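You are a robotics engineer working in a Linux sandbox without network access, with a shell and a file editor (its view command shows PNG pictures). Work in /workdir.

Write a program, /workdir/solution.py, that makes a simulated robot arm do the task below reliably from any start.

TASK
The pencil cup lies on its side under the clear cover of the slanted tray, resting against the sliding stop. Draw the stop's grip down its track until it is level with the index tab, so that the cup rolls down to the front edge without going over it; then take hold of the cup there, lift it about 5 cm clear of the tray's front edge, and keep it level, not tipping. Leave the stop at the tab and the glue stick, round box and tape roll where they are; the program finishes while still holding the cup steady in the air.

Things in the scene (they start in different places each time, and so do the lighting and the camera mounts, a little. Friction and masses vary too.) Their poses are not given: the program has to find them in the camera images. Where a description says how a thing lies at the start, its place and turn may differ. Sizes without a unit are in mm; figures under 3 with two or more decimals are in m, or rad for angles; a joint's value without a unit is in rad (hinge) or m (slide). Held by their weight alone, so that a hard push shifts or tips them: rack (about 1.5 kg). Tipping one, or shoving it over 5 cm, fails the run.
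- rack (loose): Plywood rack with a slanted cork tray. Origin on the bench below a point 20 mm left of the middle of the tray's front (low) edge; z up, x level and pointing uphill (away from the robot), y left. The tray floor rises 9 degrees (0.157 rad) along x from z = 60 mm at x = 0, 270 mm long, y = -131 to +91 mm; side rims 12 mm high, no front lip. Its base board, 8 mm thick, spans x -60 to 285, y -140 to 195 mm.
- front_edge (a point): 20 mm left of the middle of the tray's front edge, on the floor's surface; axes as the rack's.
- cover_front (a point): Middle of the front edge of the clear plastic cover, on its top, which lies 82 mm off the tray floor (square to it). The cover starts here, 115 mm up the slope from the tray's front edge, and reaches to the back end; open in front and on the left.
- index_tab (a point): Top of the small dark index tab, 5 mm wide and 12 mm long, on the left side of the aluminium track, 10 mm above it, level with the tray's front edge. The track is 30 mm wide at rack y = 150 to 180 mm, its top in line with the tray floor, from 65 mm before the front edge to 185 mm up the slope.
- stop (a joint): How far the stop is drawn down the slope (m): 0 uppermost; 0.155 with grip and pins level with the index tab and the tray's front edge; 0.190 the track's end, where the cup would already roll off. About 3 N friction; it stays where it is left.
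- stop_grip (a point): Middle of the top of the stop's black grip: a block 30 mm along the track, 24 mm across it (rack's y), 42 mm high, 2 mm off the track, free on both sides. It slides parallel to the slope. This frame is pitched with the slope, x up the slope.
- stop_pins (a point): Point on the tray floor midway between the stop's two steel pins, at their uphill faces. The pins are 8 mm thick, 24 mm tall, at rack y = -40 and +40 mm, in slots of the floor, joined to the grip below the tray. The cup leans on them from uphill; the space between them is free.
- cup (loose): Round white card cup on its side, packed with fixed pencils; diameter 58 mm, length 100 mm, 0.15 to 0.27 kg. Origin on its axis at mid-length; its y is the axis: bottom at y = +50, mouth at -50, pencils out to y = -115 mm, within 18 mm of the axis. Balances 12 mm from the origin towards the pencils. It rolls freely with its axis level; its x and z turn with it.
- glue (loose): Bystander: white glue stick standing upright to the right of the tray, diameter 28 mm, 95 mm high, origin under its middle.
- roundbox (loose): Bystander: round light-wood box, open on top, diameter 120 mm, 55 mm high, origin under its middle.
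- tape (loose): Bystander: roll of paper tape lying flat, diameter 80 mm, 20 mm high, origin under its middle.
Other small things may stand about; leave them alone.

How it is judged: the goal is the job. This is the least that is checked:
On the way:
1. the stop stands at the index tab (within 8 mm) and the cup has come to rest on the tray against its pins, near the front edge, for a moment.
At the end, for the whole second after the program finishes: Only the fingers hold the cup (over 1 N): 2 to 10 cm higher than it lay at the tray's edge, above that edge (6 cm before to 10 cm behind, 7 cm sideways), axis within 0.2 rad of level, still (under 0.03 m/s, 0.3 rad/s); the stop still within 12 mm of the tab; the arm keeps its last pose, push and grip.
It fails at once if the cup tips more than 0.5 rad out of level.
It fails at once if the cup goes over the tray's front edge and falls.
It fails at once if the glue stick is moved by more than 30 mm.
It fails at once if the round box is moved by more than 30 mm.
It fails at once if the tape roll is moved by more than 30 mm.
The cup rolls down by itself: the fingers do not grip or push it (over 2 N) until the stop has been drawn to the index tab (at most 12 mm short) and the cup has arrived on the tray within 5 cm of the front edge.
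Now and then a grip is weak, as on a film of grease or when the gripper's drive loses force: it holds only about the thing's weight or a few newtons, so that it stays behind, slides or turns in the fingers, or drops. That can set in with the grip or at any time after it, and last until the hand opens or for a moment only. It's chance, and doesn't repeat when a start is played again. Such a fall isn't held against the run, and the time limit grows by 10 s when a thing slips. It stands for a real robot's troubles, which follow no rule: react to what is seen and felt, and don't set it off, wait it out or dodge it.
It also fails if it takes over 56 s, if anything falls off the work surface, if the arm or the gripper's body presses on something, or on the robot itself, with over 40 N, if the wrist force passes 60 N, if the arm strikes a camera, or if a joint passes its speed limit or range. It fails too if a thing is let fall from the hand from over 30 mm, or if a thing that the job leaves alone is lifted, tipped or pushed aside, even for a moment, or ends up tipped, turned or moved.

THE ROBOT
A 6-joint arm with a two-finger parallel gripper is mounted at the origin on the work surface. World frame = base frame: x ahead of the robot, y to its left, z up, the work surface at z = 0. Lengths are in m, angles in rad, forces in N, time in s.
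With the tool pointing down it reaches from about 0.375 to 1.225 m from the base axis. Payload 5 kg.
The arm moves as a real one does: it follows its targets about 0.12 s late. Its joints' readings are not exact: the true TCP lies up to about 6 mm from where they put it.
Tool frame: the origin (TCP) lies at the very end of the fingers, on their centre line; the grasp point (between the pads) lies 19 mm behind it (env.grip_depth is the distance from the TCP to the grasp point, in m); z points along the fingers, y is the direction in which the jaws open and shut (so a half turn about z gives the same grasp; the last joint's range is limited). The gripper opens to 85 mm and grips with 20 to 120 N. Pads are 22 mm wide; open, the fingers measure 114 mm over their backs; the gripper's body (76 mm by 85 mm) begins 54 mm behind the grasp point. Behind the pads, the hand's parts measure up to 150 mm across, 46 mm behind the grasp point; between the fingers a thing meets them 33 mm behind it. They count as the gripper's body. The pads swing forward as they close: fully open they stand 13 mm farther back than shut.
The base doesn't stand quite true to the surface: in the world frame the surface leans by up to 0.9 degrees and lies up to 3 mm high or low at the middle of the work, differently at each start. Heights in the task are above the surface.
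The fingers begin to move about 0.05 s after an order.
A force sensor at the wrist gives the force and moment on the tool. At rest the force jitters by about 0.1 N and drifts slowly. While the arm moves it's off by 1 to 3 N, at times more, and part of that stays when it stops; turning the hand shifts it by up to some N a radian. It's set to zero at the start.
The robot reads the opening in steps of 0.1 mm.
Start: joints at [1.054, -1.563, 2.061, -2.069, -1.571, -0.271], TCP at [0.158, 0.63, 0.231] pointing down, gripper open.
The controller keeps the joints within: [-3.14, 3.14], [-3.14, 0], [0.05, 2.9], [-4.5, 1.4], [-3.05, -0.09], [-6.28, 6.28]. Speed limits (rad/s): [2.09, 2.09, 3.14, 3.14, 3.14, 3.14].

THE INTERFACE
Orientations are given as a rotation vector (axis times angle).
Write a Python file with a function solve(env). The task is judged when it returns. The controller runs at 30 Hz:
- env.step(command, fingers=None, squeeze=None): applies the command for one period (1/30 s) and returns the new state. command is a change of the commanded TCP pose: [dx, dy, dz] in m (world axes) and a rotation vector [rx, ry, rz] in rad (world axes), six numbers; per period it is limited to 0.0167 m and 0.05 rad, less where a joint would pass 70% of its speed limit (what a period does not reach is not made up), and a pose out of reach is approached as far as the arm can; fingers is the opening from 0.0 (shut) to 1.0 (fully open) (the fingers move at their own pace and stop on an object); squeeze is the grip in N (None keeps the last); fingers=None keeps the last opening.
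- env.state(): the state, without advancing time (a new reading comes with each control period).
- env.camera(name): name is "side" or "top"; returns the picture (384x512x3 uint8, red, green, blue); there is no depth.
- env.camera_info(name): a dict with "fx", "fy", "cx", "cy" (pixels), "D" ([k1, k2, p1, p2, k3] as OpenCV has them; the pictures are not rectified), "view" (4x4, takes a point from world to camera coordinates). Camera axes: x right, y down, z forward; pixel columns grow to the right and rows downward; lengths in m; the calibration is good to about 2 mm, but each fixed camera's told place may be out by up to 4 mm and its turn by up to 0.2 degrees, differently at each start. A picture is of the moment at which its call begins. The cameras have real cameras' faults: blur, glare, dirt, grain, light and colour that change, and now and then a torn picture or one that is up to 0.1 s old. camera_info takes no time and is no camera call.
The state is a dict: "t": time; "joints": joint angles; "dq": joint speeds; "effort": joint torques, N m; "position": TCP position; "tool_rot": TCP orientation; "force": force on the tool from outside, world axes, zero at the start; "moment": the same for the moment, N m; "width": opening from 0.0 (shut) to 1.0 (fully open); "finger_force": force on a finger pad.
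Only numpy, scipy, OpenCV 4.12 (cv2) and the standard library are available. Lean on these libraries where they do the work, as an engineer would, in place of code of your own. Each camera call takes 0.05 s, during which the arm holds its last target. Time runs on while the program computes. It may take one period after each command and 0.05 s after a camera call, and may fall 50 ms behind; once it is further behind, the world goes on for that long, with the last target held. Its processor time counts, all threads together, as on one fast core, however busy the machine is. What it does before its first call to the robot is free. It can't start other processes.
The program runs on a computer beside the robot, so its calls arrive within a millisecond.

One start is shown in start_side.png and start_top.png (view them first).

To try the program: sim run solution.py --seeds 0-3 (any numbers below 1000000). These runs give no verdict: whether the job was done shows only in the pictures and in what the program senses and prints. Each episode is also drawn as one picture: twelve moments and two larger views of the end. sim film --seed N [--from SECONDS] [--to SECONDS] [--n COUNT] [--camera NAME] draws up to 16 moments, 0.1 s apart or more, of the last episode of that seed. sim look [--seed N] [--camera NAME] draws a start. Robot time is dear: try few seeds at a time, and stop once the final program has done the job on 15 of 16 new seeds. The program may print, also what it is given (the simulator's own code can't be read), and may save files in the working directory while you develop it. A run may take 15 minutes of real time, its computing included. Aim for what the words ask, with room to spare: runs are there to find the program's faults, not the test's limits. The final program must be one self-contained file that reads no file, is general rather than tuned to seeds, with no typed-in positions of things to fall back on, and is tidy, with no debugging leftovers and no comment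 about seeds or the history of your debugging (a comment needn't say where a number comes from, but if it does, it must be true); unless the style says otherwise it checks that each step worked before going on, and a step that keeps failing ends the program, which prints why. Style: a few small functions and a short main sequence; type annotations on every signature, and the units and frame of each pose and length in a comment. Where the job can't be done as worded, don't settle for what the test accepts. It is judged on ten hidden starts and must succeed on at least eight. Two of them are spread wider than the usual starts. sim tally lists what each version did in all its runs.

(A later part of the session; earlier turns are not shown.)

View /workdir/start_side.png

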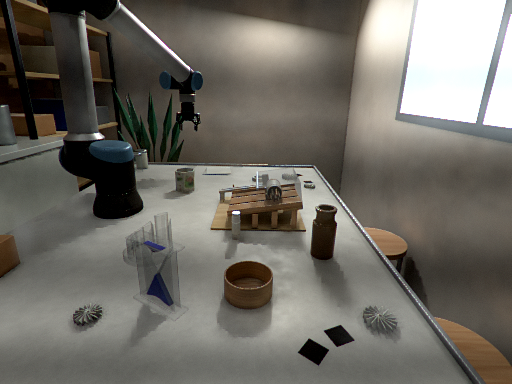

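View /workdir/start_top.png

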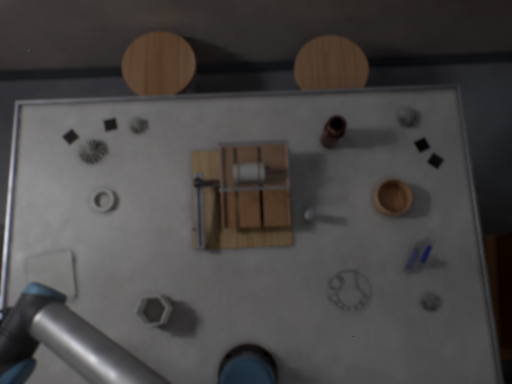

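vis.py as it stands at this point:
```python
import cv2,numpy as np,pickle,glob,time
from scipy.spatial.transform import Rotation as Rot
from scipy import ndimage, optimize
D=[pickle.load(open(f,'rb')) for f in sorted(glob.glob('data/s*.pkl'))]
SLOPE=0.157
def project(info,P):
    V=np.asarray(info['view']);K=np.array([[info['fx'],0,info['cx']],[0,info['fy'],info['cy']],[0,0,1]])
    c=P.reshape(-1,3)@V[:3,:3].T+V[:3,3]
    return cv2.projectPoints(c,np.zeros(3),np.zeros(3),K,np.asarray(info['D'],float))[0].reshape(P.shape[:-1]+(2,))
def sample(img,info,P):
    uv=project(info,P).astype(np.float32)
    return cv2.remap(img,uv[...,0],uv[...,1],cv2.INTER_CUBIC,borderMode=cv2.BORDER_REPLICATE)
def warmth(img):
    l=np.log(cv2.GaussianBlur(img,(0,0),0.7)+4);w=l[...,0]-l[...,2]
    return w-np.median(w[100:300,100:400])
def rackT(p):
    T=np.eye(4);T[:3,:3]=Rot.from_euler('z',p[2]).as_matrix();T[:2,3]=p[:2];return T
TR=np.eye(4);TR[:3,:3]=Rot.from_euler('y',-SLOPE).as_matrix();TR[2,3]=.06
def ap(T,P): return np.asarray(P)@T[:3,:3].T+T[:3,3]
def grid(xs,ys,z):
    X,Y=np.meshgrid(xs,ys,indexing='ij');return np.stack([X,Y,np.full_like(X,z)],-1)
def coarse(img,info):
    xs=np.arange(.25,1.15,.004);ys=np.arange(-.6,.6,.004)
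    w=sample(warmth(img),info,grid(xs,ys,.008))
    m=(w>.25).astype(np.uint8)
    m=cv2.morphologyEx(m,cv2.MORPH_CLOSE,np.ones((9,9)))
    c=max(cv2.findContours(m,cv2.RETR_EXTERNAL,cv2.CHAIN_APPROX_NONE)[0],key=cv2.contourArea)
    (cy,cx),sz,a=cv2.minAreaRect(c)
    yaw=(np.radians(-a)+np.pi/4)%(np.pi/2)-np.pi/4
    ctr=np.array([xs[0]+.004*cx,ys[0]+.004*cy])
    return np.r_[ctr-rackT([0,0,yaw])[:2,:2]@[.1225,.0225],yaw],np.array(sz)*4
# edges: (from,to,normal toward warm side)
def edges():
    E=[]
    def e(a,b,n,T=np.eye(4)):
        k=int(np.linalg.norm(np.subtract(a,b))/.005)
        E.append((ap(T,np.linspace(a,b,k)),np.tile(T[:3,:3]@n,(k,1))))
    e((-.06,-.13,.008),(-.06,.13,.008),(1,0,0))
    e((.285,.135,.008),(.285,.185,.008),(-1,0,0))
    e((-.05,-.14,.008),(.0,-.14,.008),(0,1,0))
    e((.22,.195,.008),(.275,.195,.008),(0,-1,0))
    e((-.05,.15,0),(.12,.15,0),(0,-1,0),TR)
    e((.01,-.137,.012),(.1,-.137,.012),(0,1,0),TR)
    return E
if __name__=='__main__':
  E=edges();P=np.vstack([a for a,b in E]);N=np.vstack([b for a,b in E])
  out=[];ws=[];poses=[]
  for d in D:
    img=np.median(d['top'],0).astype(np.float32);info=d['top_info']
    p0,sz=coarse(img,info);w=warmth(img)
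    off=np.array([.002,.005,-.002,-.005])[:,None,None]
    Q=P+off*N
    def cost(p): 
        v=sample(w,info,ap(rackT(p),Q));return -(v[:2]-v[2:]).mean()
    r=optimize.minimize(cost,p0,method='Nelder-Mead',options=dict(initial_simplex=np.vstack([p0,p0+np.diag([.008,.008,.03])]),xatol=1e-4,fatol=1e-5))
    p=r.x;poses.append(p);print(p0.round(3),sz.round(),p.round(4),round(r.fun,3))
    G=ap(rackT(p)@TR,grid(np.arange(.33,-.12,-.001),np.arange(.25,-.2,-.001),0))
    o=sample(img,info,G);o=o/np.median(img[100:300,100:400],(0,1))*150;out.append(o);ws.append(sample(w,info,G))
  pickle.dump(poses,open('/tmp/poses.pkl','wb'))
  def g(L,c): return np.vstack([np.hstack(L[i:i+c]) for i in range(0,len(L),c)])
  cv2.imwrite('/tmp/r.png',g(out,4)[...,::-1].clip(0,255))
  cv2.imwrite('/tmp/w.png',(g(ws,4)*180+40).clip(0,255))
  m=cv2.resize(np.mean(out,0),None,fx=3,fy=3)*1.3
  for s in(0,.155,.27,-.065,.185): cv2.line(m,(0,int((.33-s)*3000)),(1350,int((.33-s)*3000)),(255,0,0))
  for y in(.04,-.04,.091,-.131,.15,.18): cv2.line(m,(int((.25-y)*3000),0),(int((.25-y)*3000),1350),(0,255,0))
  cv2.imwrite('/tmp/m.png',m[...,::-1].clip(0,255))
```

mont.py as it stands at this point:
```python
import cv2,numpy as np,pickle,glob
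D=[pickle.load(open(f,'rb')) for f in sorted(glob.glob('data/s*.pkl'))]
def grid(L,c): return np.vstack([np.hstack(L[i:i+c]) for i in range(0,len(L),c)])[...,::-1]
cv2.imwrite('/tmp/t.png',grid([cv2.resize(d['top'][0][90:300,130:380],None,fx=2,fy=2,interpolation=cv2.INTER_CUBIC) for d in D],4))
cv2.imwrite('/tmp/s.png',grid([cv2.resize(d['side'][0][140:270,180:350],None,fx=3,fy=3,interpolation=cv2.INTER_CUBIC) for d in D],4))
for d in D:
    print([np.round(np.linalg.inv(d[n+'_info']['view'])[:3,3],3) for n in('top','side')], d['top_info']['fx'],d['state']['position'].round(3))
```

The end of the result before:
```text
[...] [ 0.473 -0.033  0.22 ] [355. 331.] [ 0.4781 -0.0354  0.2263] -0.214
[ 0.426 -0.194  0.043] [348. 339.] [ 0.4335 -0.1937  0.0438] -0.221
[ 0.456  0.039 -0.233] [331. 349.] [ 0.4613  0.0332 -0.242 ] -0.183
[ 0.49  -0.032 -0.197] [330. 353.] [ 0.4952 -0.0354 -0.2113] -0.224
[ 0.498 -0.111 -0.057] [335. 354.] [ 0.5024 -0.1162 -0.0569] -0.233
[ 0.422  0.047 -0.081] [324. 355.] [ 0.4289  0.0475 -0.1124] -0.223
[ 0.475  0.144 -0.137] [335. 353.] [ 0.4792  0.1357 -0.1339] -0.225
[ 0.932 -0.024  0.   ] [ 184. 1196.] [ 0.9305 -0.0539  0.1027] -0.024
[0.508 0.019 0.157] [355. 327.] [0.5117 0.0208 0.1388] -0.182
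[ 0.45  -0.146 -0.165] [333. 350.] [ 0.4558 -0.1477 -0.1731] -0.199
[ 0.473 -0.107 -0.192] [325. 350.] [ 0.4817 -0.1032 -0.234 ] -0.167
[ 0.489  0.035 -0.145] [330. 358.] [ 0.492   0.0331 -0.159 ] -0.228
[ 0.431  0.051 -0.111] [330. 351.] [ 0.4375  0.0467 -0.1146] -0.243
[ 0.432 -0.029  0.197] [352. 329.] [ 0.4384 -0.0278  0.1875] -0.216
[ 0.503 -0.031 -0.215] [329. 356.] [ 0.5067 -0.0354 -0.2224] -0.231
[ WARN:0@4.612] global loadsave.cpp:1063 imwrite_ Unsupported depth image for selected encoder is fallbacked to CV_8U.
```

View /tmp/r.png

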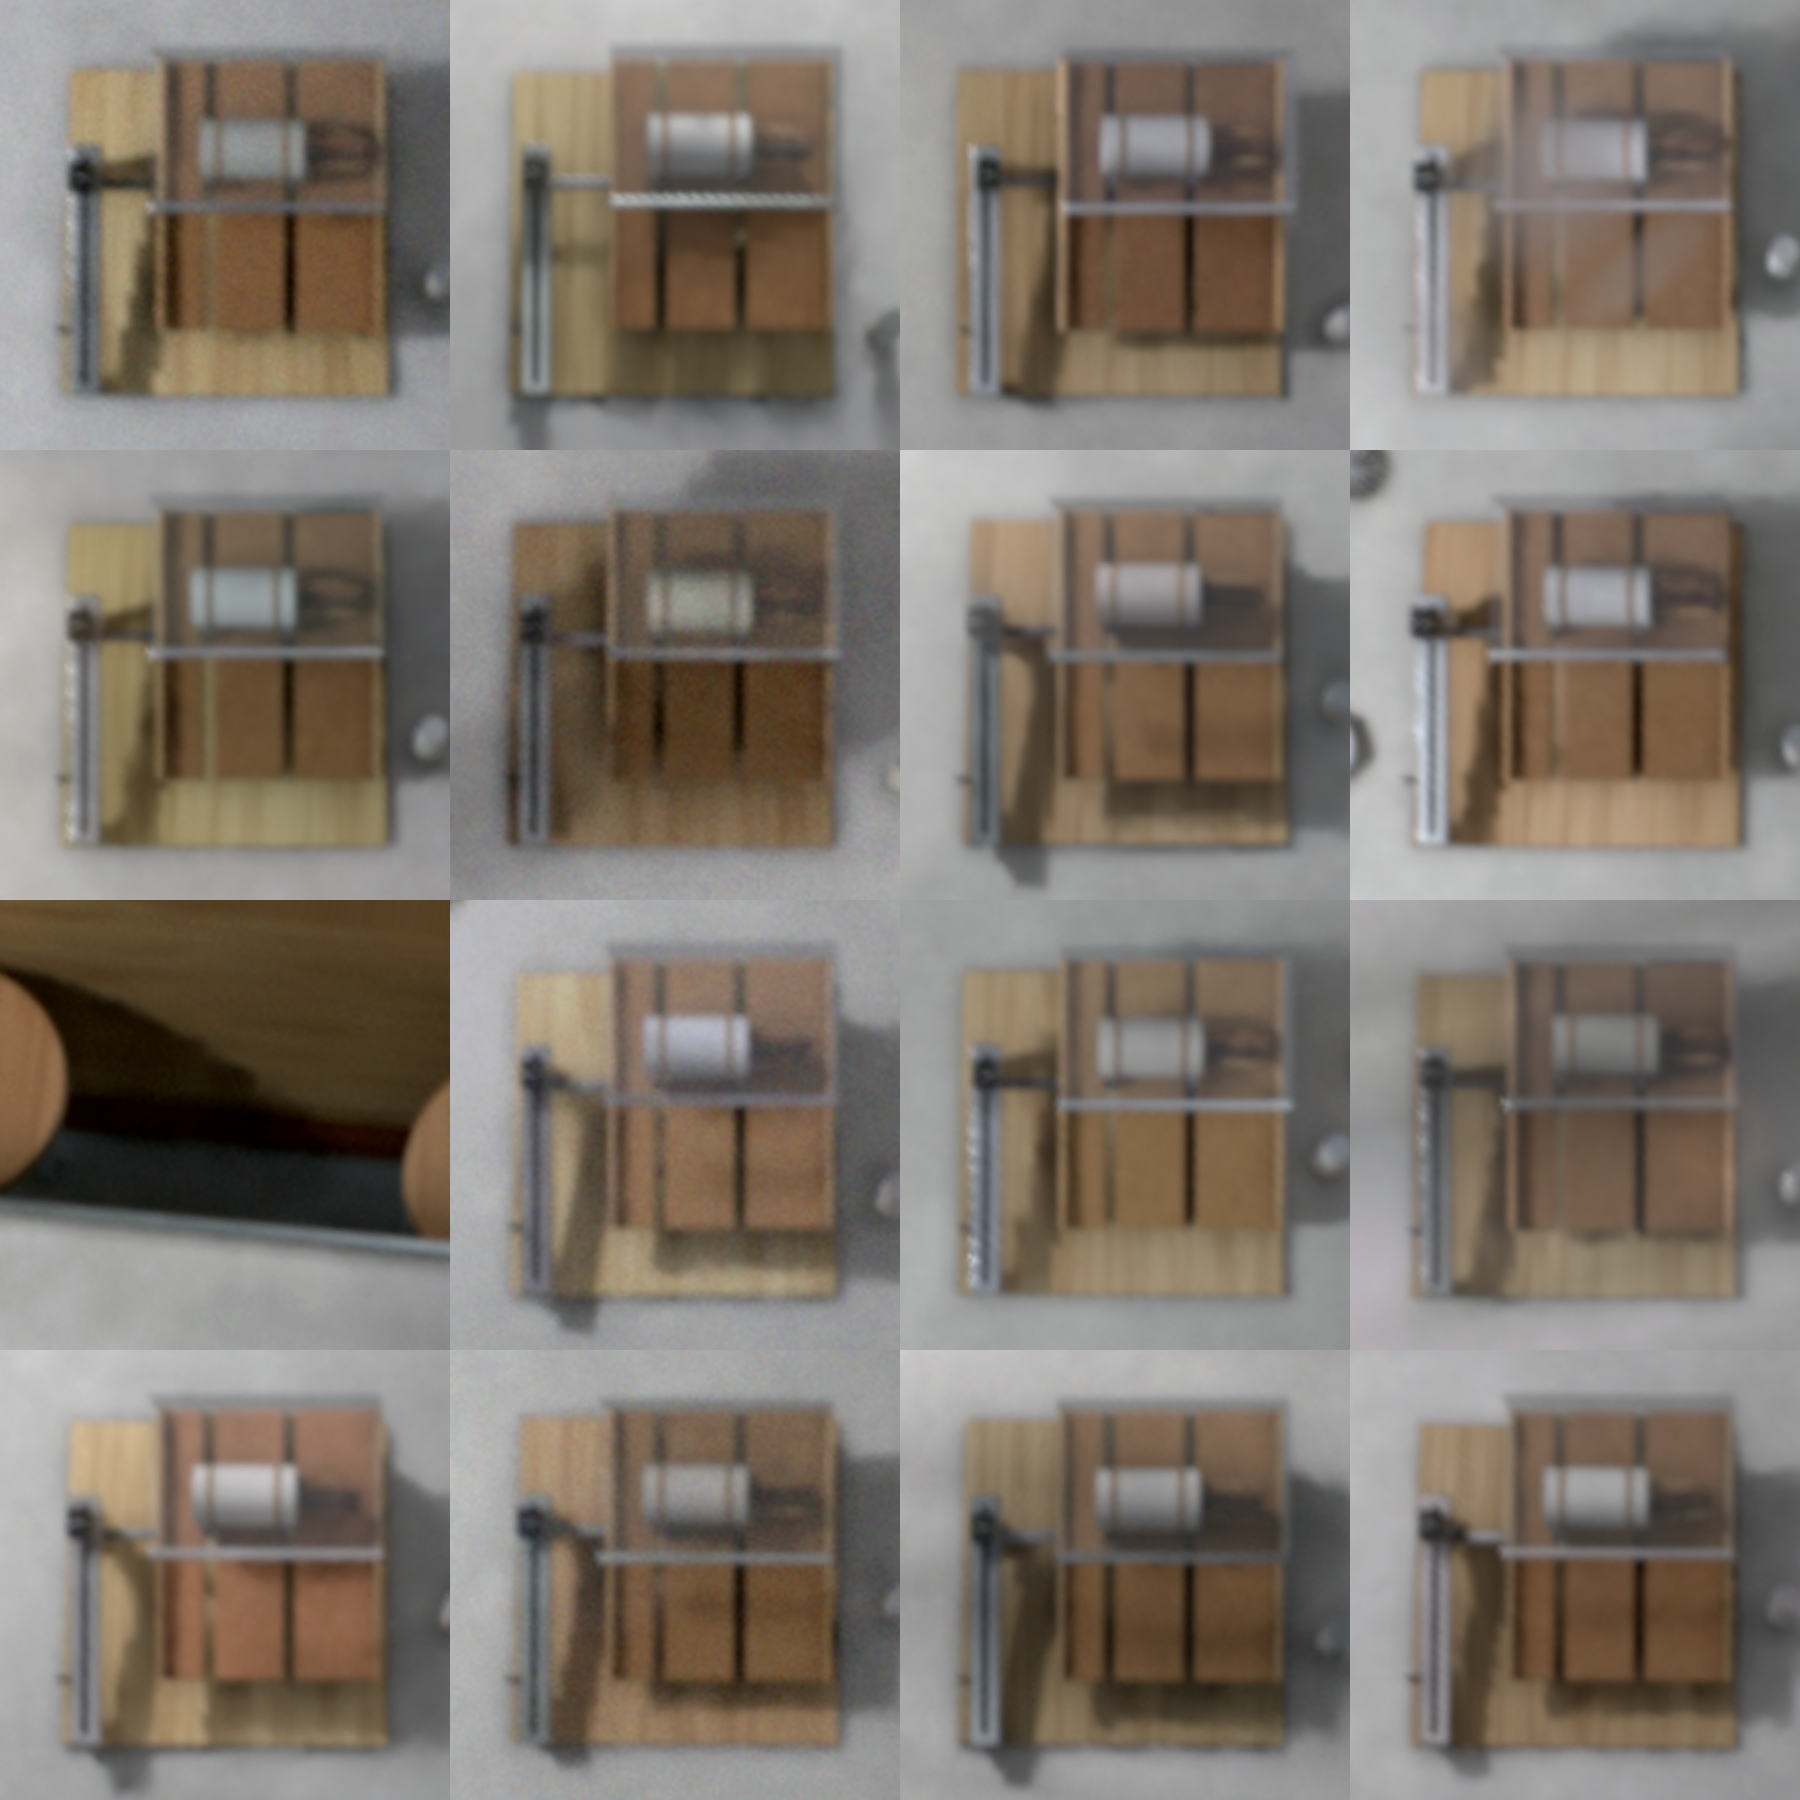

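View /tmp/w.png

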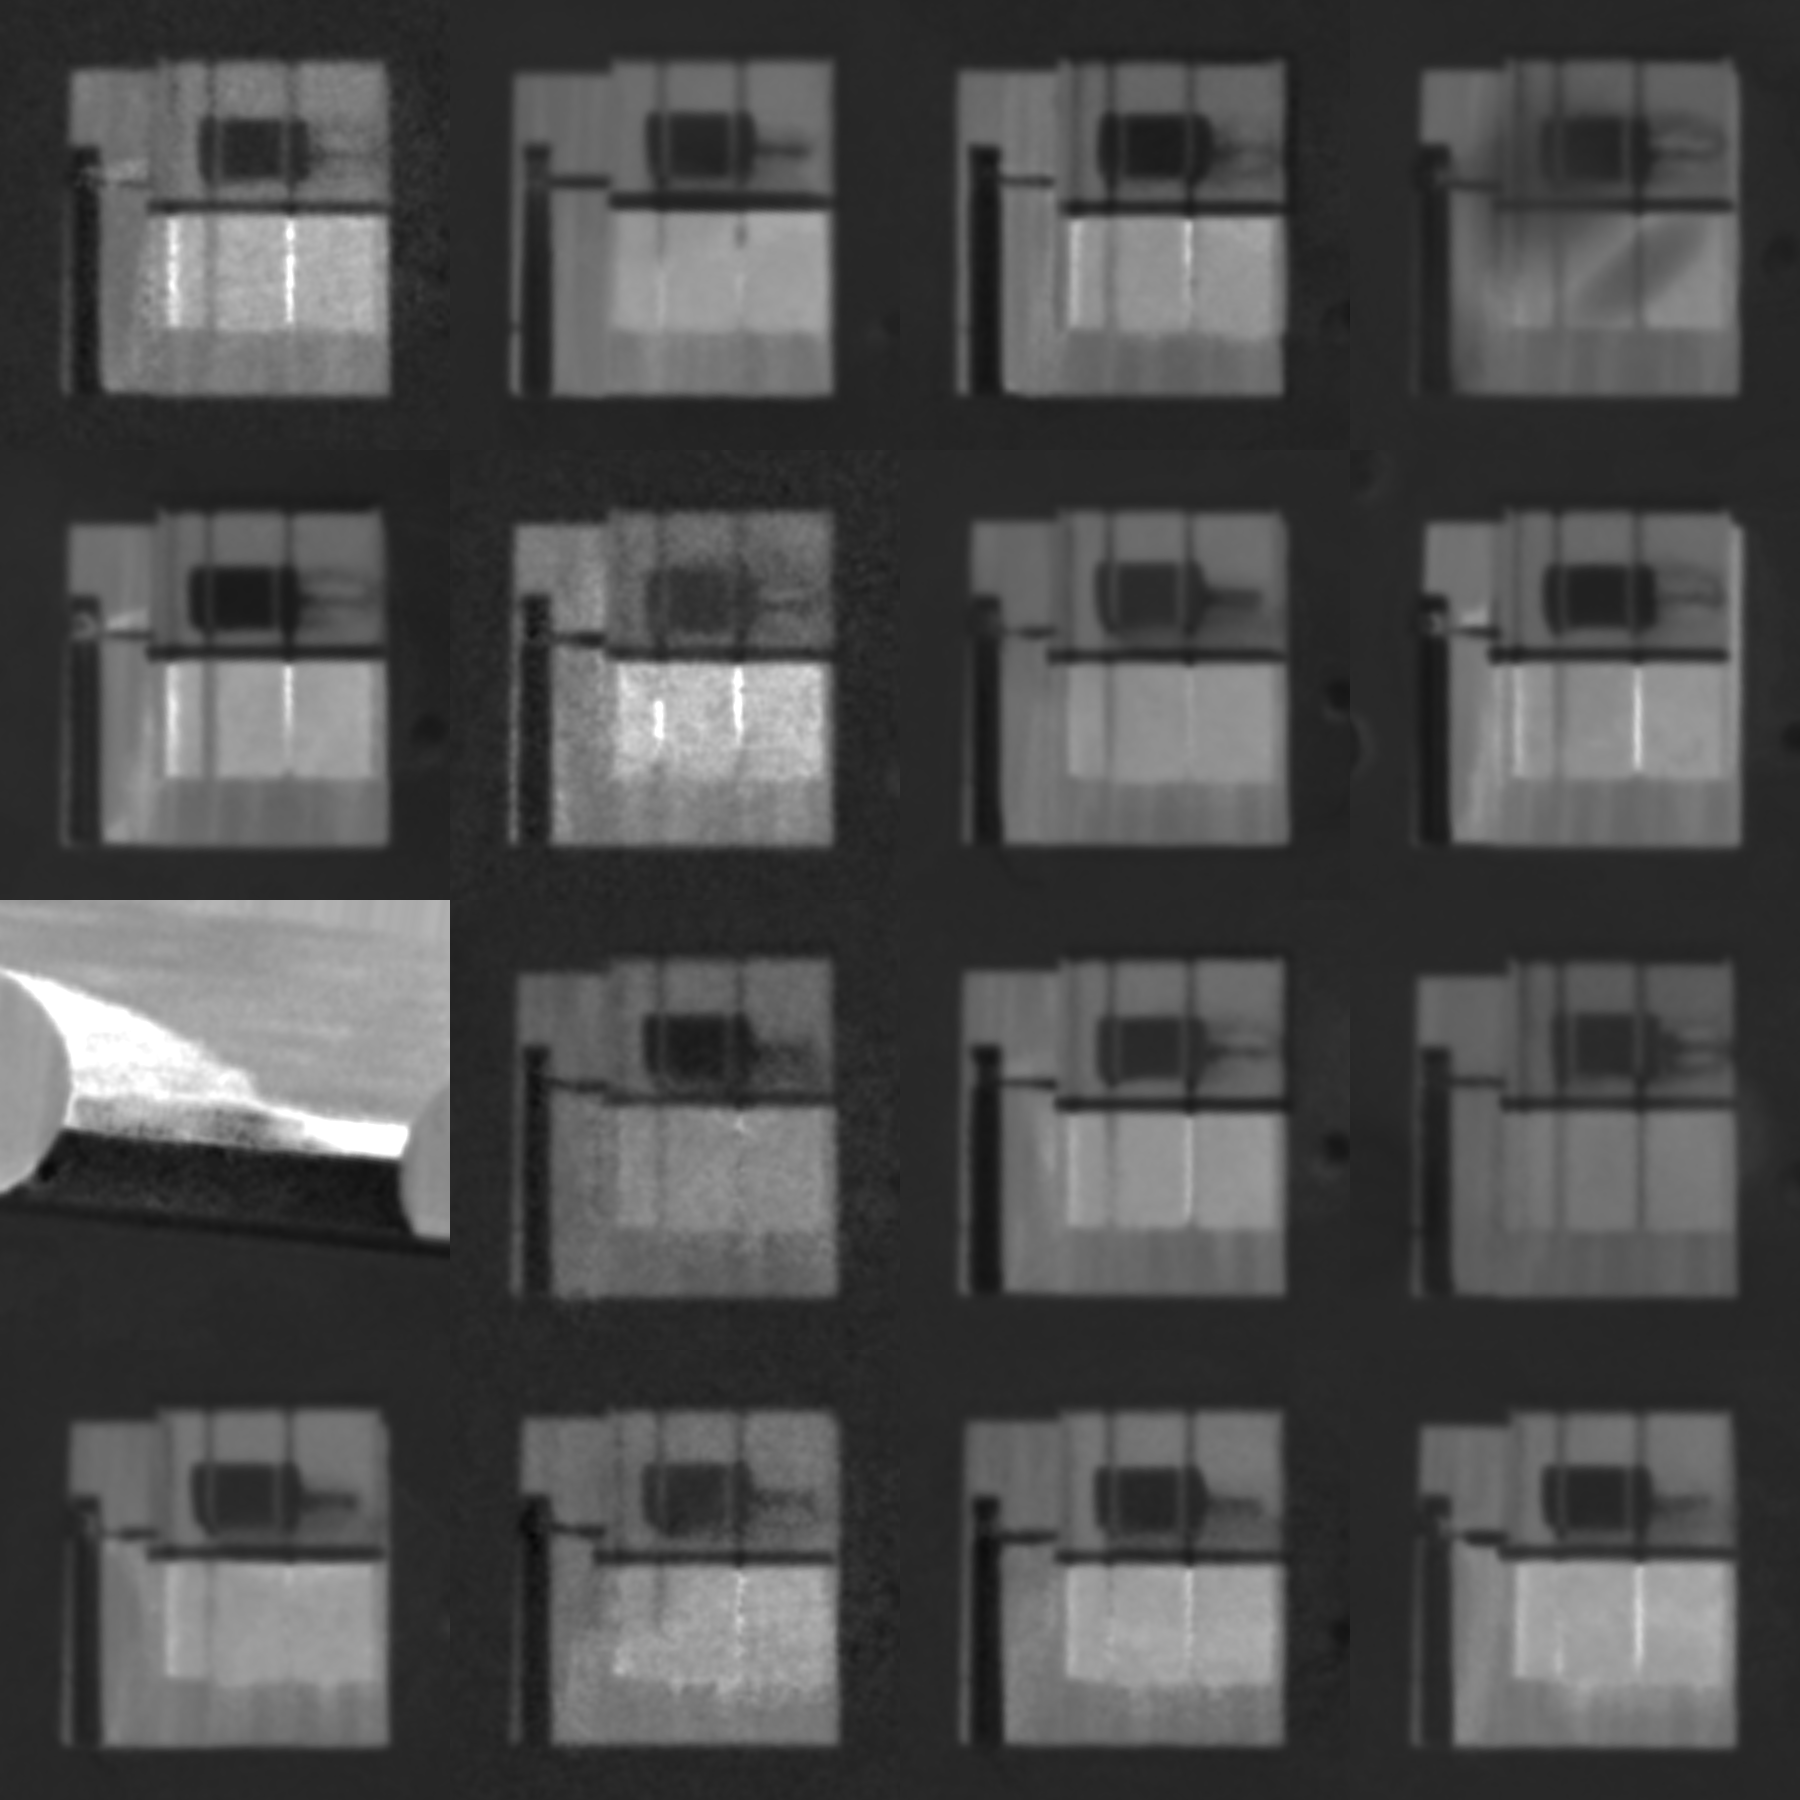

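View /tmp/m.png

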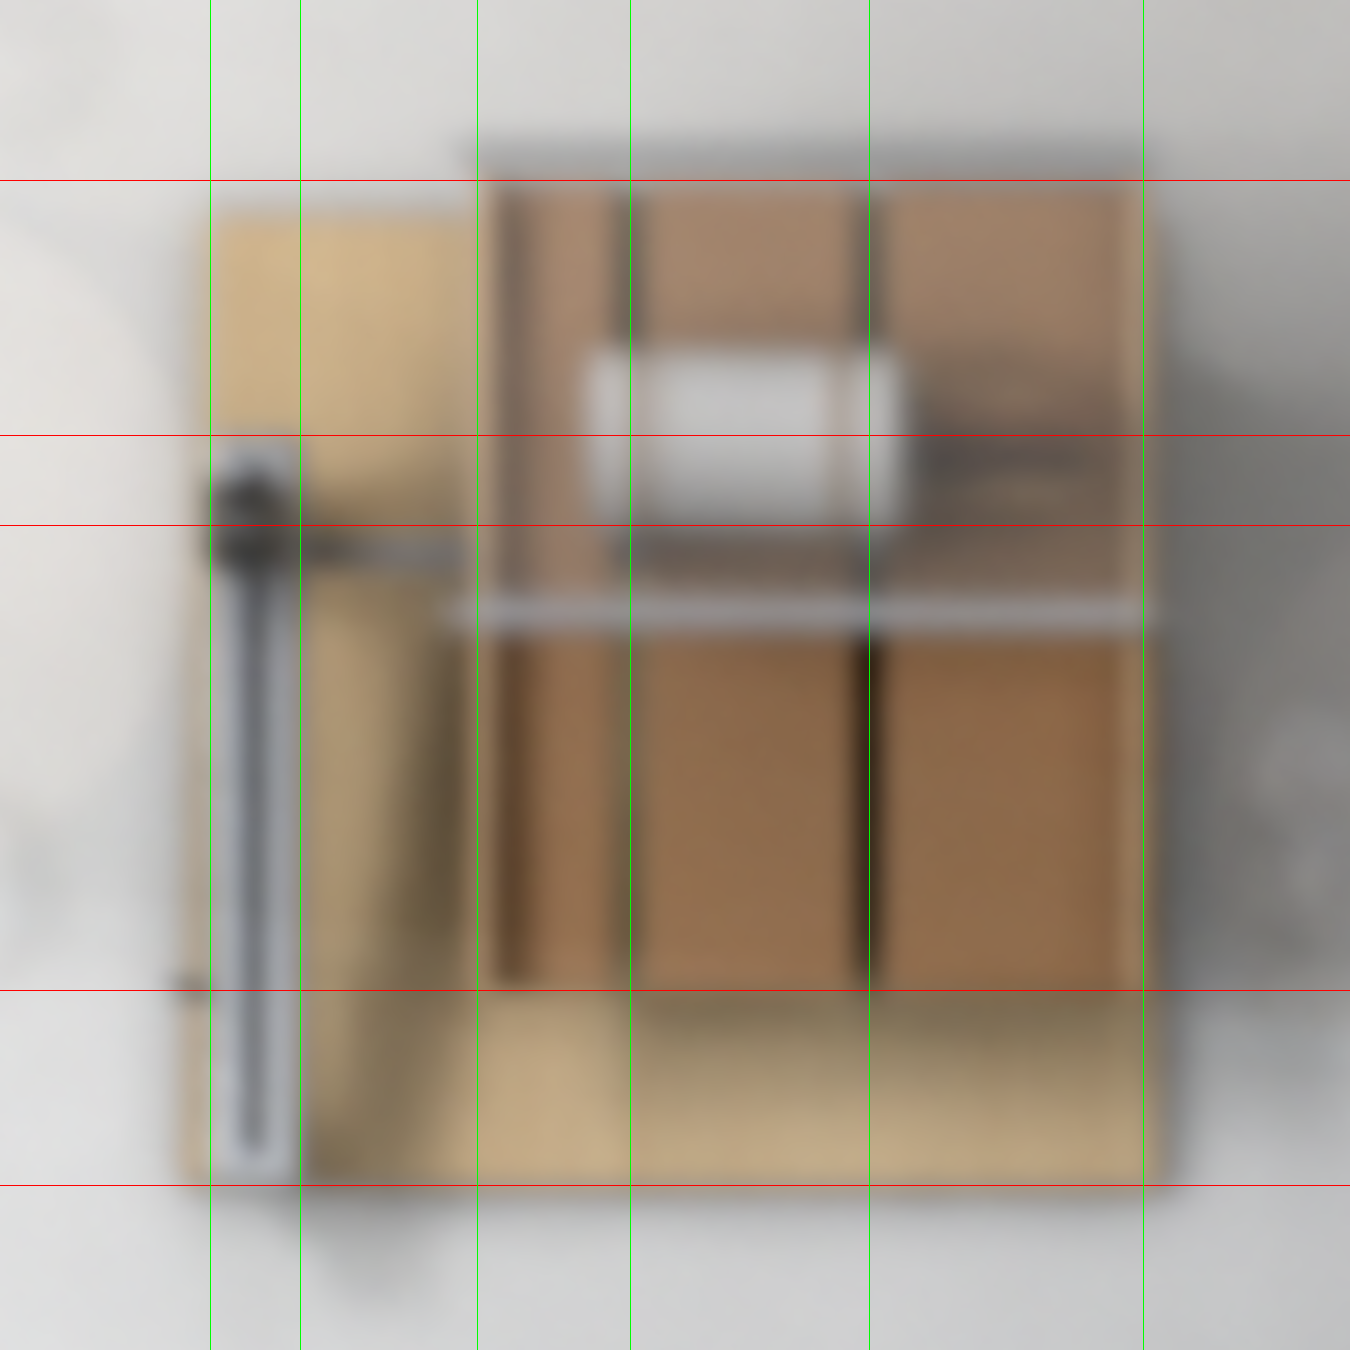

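```bash
cd /workdir; cat > solution.py <<'E'
"""Draw the stop down to the index tab, then lift the pencil cup off the tray's front edge.

Units are m, rad, N and s. Poses are 4x4 matrices. Frames:
  world  the robot's base frame;
  rack   on the bench below the tray's front edge, x level and uphill, y left, z up;
  tray   on the tray floor at its front edge, x up the slope, y left, z square to the floor.
"""
from typing import Any

import cv2
import numpy as np
from scipy.optimize import minimize
from scipy.spatial.transform import Rotation

Array = np.ndarray

DT = 1 / 30
FULL_OPENING = 0.085
SLOPE = 0.157
EDGE_HEIGHT = 0.060
TRACK_Y = 0.165
GRIP_LENGTH, GRIP_WIDTH, GRIP_TOP = 0.030, 0.024, 0.044
PAD_WIDTH = 0.022
CUP_RADIUS, CUP_LENGTH, CUP_BALANCE = 0.029, 0.100, -0.012


class StepFailed(Exception):
    """A step did not work; the message says why."""


def pose(position: Any, rotvec: Any = (0, 0, 0)) -> Array:
    matrix = np.eye(4)
    matrix[:3, :3] = Rotation.from_rotvec(rotvec).as_matrix()
    matrix[:3, 3] = position
    return matrix


def apply(frame: Array, points: Any) -> Array:
    return np.asarray(points) @ frame[:3, :3].T + frame[:3, 3]


TRAY_IN_RACK = pose((0, 0, EDGE_HEIGHT), (0, -SLOPE, 0))
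HAND_IN_TRAY = np.array([[0, 1, 0, 0], [1, 0, 0, 0], [0, 0, -1, 0], [0, 0, 0, 1.0]])


def picture(env: Any, name: str) -> Array:
    return np.median([env.camera(name) for _ in range(3)], axis=0).astype(np.float32)


def project(info: dict, points: Array) -> Array:
    matrix = np.array([[info["fx"], 0, info["cx"]], [0, info["fy"], info["cy"]], [0, 0, 1]])
    seen = apply(np.asarray(info["view"]), points.reshape(-1, 3))
    pixels = cv2.projectPoints(seen, np.zeros(3), np.zeros(3), matrix, np.asarray(info["D"], float))[0]
    return pixels.reshape(*points.shape[:-1], 2).astype(np.float32)


def sample(image: Array, info: dict, points: Array) -> Array:
    return cv2.remap(image, project(info, points), None, cv2.INTER_CUBIC, borderMode=cv2.BORDER_REPLICATE)


def grid(xs: Array, ys: Array, z: float) -> Array:
    return np.stack(np.broadcast_arrays(xs[:, None], ys[None, :], z), axis=-1)


def inside(points: Array, x0: float, x1: float, y0: float, y1: float) -> Array:
    return (points[..., 0] > x0) & (points[..., 0] < x1) & (points[..., 1] > y0) & (points[..., 1] < y1)


def rack_pose(place: Array) -> Array:
    return pose((place[0], place[1], 0), (0, 0, place[2]))


def search_rack(warmth: Array, info: dict) -> tuple[Array, float]:
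    cell = 0.006
    xs, ys = np.arange(0.0, 1.15, cell), np.arange(-0.75, 0.75, cell)
    plan = sample(warmth, info, grid(xs, ys, 0.03))
    span = np.arange(-42, 43) * cell
    middle = np.array([0.1125, 0.0275, 0])
    best = (-1.0, np.zeros(3))
    for yaw in np.arange(-0.8, 0.81, 0.05):
        turn = rack_pose((0, 0, yaw))
        points = apply(turn.T, grid(span, span, 0.0)) + middle
        wood = inside(points, -0.06, 0.285, -0.14, 0.195) & ~inside(points, -0.065, 0.185, 0.15, 0.18)
        _, score, _, (col, row) = cv2.minMaxLoc(cv2.matchTemplate(plan, wood.astype(np.float32), cv2.TM_CCOEFF_NORMED))
        if score > best[0]:
            origin = np.array([xs[row], ys[col], 0]) - span[0] - apply(turn, middle)
            best = (score, np.array([origin[0], origin[1], yaw]))
    return best[1], best[0]


def wood_edges() -> Array:
    edges = [(np.eye(4), (-0.06, -0.13, 0.008), (-0.06, 0.13, 0.008), (1, 0, 0)),
             (np.eye(4), (0.285, 0.125, 0.008), (0.285, 0.185, 0.008), (-1, 0, 0)),
             (np.eye(4), (-0.05, -0.14, 0.008), (0.0, -0.14, 0.008), (0, 1, 0)),
             (np.eye(4), (0.22, 0.195, 0.008), (0.275, 0.195, 0.008), (0, -1, 0)),
             (TRAY_IN_RACK, (-0.05, 0.15, 0), (0.12, 0.15, 0), (0, -1, 0)),
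             (TRAY_IN_RACK, (0.27, -0.12, 0), (0.27, 0.08, 0), (-1, 0, 0))]
    offsets = np.array([0.002, 0.005, -0.002, -0.005])[:, None, None]
    return np.hstack([apply(frame, np.linspace(a, b, int(np.linalg.norm(np.subtract(a, b)) / 0.005)) + offsets * inward)
                      for frame, a, b, inward in edges])


def find_tray(image: Array, info: dict) -> Array:
    logs = np.log(cv2.GaussianBlur(image, (0, 0), 0.7) + 4)
    warmth = logs[..., 0] - logs[..., 2]
    start, score = search_rack(warmth, info)
    edges = wood_edges()

    def cost(place: Array) -> float:
        values = sample(warmth, info, apply(rack_pose(place), edges))
        return float((values[2:] - values[:2]).mean())

    simplex = np.vstack([start, start + np.diag([0.008, 0.008, 0.03])])
    fit = minimize(cost, start, method="Nelder-Mead", options={"initial_simplex": simplex, "xatol": 1e-4, "fatol": 1e-5})
    print("rack", start.round(3), fit.x.round(4), round(score, 2), round(fit.fun, 3))
    return rack_pose(fit.x) @ TRAY_IN_RACK


def find_block(channel: Array, info: dict, tray: Array, xs: tuple, ys: tuple, z: float, size: tuple, rim: float) -> tuple[Array, float]:
    cell = 0.001
    half = np.round((np.array(size) / 2 + rim) / cell).astype(int)
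    xs, ys = (np.arange(lo - n * cell, hi + (n + 0.5) * cell, cell) for (lo, hi), n in zip((xs, ys), half))
    plan = sample(channel, info, apply(tray, grid(xs, ys, z)))
    points = grid(*(np.arange(-n, n + 1) * cell for n in half), 0.0)
    block = inside(points, -size[0] / 2, size[0] / 2, -size[1] / 2, size[1] / 2).astype(np.float32)
    _, score, _, (col, row) = cv2.minMaxLoc(cv2.matchTemplate(plan, cv2.GaussianBlur(block, (0, 0), 3), cv2.TM_CCOEFF_NORMED))
    return np.array([xs[row + half[0]], ys[col + half[1]]]), score


def find_grip(image: Array, info: dict, tray: Array) -> tuple[Array, float]:
    return find_block(-np.log(image.mean(axis=2) + 4), info, tray, (-0.035, 0.16), (TRACK_Y - 0.003, TRACK_Y + 0.003), 0.035, (GRIP_LENGTH + 0.003, GRIP_WIDTH), 0.01)


def find_cup(image: Array, info: dict, tray: Array) -> tuple[Array, float]:
    return find_block(np.log(image[..., 2] + 4), info, tray, (0.0, 0.22), (-0.05, 0.05), 0.035, (2 * CUP_RADIUS, CUP_LENGTH), 0.012)


class Arm:
    def __init__(self, env: Any) -> None:
        self.env = env
        self.target = self.tcp()

    def tcp(self) -> Array:
        state = self.env.state()
        return pose(state["position"], state["tool_rot"])

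    def width(self) -> float:
        return self.env.state()["width"] * FULL_OPENING

    def step(self, target: Array) -> dict:
        turn = Rotation.from_matrix(target[:3, :3] @ self.target[:3, :3].T).as_rotvec()
        shift = target[:3, 3] - self.target[:3, 3]
        self.target = target
        return self.env.step(np.r_[shift, turn])

    def wait(self, seconds: float) -> Array:
        return np.mean([self.step(self.target)["force"] for _ in range(round(seconds / DT))], axis=0)

    def fingers(self, width: float, squeeze: float = 20.0) -> None:
        self.env.step(np.zeros(6), fingers=width / FULL_OPENING, squeeze=squeeze)

    def path(self, goal: Array, speed: float) -> list[Array]:
        shift = goal[:3, 3] - self.target[:3, 3]
        turn = Rotation.from_matrix(goal[:3, :3] @ self.target[:3, :3].T).as_rotvec()
        seconds = max(np.linalg.norm(shift) / speed, np.linalg.norm(turn) / 0.6, 0.35)
        shares = (1 - np.cos(np.linspace(0, np.pi, int(seconds / DT) + 1)[1:])) / 2
        return [pose(self.target[:3, 3] + share * shift) @ pose((0, 0, 0), share * turn) @ pose(-self.target[:3, 3]) @ self.target for share in shares]

    def move(self, goal: Array, speed: float = 0.15) -> None:
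        for target in self.path(goal, speed):
            self.step(target)

    def touch(self, direction: Array, reach: float) -> Array:
        self.wait(0.3)
        rest = self.wait(0.15)
        for _ in range(int(reach / (0.008 * DT))):
            state = self.step(pose(direction * 0.008 * DT) @ self.target)
            if (rest - state["force"]) @ direction > 2.5:
                self.move(pose(-0.004 * direction) @ self.target)
                return state["position"]
        raise StepFailed("no touch")


def hand(tray: Array, x: float, y: float, z: float, lean: float = 0.0) -> Array:
    return tray @ pose((x, y, z), (0, -lean, 0)) @ HAND_IN_TRAY


def feel(arm: Arm, tray: Array, axis: int, sign: float, expected: float) -> Array:
    contact = arm.touch(sign * tray[:3, axis], 0.032)
    error = apply(np.linalg.inv(tray), contact)[axis] - expected
    print("feel", axis, round(error, 4), arm.env.state()["t"])
    return tray @ pose(error * np.eye(3)[axis])


def solve(env: Any) -> None:
    arm = Arm(env)
    info = env.camera_info("top")
    image = picture(env, "top")
    seen = tray = find_tray(image, info)
    (gx, _), score = find_grip(image, info, tray)
    print("grip", gx, score, "cup", find_cup(image, info, tray), env.state()["t"])
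    arm.fingers(0.0)
    arm.move(hand(tray, 0.02, 0, 0.14), 0.25)
    arm.move(hand(tray, 0.02, 0, 0.012))
    tray = feel(arm, tray, 2, -1, 0.0)
    arm.move(hand(tray, 0.02, 0, 0.08))
    side = TRACK_Y + GRIP_WIDTH / 2 + PAD_WIDTH / 2
    arm.move(hand(tray, 0.02, side + 0.016, 0.08), 0.25)
    arm.move(hand(tray, gx, side + 0.016, 0.07), 0.2)
    arm.move(hand(tray, gx, side + 0.016, 0.028))
    tray = feel(arm, tray, 1, -1, side)
    arm.fingers(0.062)
    arm.wait(0.7)
    arm.move(hand(tray, gx, TRACK_Y, 0.02), 0.06)
    tray = feel(arm, tray, 0, 1, gx + (arm.width() - GRIP_LENGTH) / 2)
    arm.move(hand(tray, gx, TRACK_Y, 0.02), 0.06)
    arm.wait(0.3)
    rest = arm.wait(0.1)
    arm.fingers(0.0)
    arm.wait(0.8)
    print("width", arm.width())
    give = np.zeros(3)
    across = tray[:3, 1:3] @ tray[:3, 1:3].T
    for target in arm.path(hand(tray, 0, TRACK_Y, 0.02), 0.04):
        force = arm.step(pose(give) @ target)["force"] - rest
        give += across @ force * 0.0005 * DT
    print("give", give)
    arm.wait(0.4)
    arm.fingers(0.06)
    arm.wait(0.5)
    arm.move(hand(tray, 0, TRACK_Y, 0.12))
    arm.move(hand(tray, -0.03, 0.42, 0.16), 0.25)
    arm.wait(0.2)
    image = picture(env, "top")
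    find_tray(image, info)
    print("grip", find_grip(image, info, seen))
    (cx, cy), score = find_cup(image, info, seen)
    print("cup", cx, cy, score)
    arm.fingers(0.082)
    grasp = hand(tray, 0.0286, cy + CUP_BALANCE, CUP_RADIUS, 0.09) @ pose((0, 0, 0.016))
    arm.move(grasp @ pose((0, 0, -0.11)), 0.25)
    arm.move(grasp, 0.08)
    arm.wait(0.4)
    arm.fingers(0.0, 50)
    arm.wait(1.0)
    picture(env, "side")
    arm.move(pose((0, 0, 0.05)) @ grasp, 0.04)
    arm.wait(1.0)
    picture(env, "side")
    print("width", arm.width(), env.state()["t"])
E
cat > wrap.py <<'E'

import pickle as _pk, os as _os
_solve = solve
class _Log:
    def __init__(s, env): s.e=env; s.grip_depth=env.grip_depth; s.L=[]; s.I=[]
    def state(s): return s.e.state()
    def camera_info(s,n): return s.e.camera_info(n)
    def camera(s,n):
        st=s.e.state(); im=s.e.camera(n); s.I.append((st['t'],n,im,st)); return im
    def step(s,c,fingers=None,squeeze=None):
        st=s.e.step(c,fingers=fingers,squeeze=squeeze); s.L.append(dict(st,cmd=np.array(c),fing=fingers)); return st
def solve(env):
    l=_Log(env); key=int(abs(env.camera_info('top')['view'][0][3])*1e6)
    print('key',key)
    try: _solve(l)
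    finally:
        _pk.dump(dict(L=l.L,I=l.I,top=env.camera_info('top'),side=env.camera_info('side')),open('logs/%d.pkl'%key,'wb'))
E
mkdir -p logs; cat > t1.py <<'E'
import pickle,glob,time,numpy as np,solution as S
for f in sorted(glob.glob('data/s*.pkl')):
    d=pickle.load(open(f,'rb'));img=np.median(d['top'],0).astype(np.float32);i=d['top_info']
    t=time.process_time();T=S.find_tray(img,i);print('   ',S.find_grip(img,i,T),S.find_cup(img,i,T),round(time.process_time()-t,2))
E
python3 t1.py
```

```text
rack [ 0.43   0.019 -0.2  ] [ 0.4314  0.021  -0.2056] 0.82 -0.232
    (array([0.15 , 0.162]), 0.7771070599555969) (array([ 0.179, -0.002]), 0.9117635488510132) 0.17
rack [ 0.48  -0.036  0.25 ] [ 0.4779 -0.0367  0.2257] 0.82 -0.212
    (array([0.149, 0.163]), 0.8123557567596436) (array([0.189, 0.003]), 0.802349328994751) 0.19
rack [ 0.429 -0.195  0.05 ] [ 0.4322 -0.1948  0.0399] 0.82 -0.207
    (array([0.152, 0.162]), 0.8151339888572693) (array([0.185, 0.003]), 0.8838441967964172) 0.19
rack [ 0.46   0.037 -0.25 ] [ 0.461   0.0338 -0.2435] 0.81 -0.169
    (array([0.149, 0.163]), 0.8494575023651123) (array([0.176, 0.004]), 0.8441686034202576) 0.18
rack [ 0.496 -0.035 -0.2  ] [ 0.4939 -0.0356 -0.2138] 0.78 -0.204
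    (array([0.15 , 0.162]), 0.7752357125282288) (array([0.18 , 0.008]), 0.9358157515525818) 0.19
rack [ 0.498 -0.112 -0.05 ] [ 0.5017 -0.1172 -0.0569] 0.8 -0.233
    (array([0.149, 0.164]), 0.8849327564239502) (array([0.174, 0.004]), 0.9209150075912476) 0.19
rack [ 0.425  0.05  -0.1  ] [ 0.4282  0.0475 -0.1159] 0.82 -0.202
    (array([5.55111512e-17, 1.62000000e-01]), 0.5242246985435486) (array([0.189, 0.002]), 0.8595799207687378) 0.18
rack [ 0.479  0.14  -0.15 ] [ 0.4786  0.1372 -0.1362] 0.8 -0.211
    (array([0.153, 0.162]), 0.7842885851860046) (array([ 0.18 , -0.002]), 0.9236809611320496) 0.21
rack [0.445 0.082 0.15 ] [0.4462 0.0798 0.1444] 0.79 -0.217
    (array([0.149, 0.162]), 0.7217693328857422) (array([0.177, 0.004]), 0.8899014592170715) 0.2
rack [0.511 0.022 0.15 ] [0.5119 0.0202 0.1371] 0.81 -0.169
    (array([0.147, 0.162]), 0.7539000511169434) (array([0.184, 0.006]), 0.8728808164596558) 0.18
rack [ 0.455 -0.148 -0.15 ] [ 0.4554 -0.1487 -0.1731] 0.83 -0.199
    (array([0.152, 0.162]), 0.7918769717216492) (array([0.179, 0.004]), 0.9086777567863464) 0.17
rack [ 0.478 -0.101 -0.25 ] [ 0.4802 -0.1038 -0.2381] 0.84 -0.153
    (array([0.15 , 0.162]), 0.7768703699111938) (array([ 0.185, -0.002]), 0.8942608833312988) 0.19
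rack [ 0.491  0.032 -0.15 ] [ 0.4921  0.0331 -0.1591] 0.82 -0.211
    (array([0.15 , 0.162]), 0.7393767237663269) (array([0.186, 0.005]), 0.8502955436706543) 0.21
rack [ 0.437  0.05  -0.1  ] [ 0.437   0.0465 -0.1152] 0.82 -0.217
    (array([0.153, 0.162]), 0.7759682536125183) (array([0.187, 0.004]), 0.8876305818557739) 0.19
rack [ 0.435 -0.031  0.2  ] [ 0.4378 -0.0294  0.1885] 0.81 -0.211
    (array([0.147, 0.163]), 0.6921988129615784) (array([0.184, 0.005]), 0.8606494069099426) 0.19
rack [ 0.508 -0.035 -0.2  ] [ 0.5054 -0.0364 -0.2236] 0.81 -0.209
    (array([0.148, 0.162]), 0.6751044392585754) (array([0.183, 0.006]), 0.8997696042060852) 0.19
```

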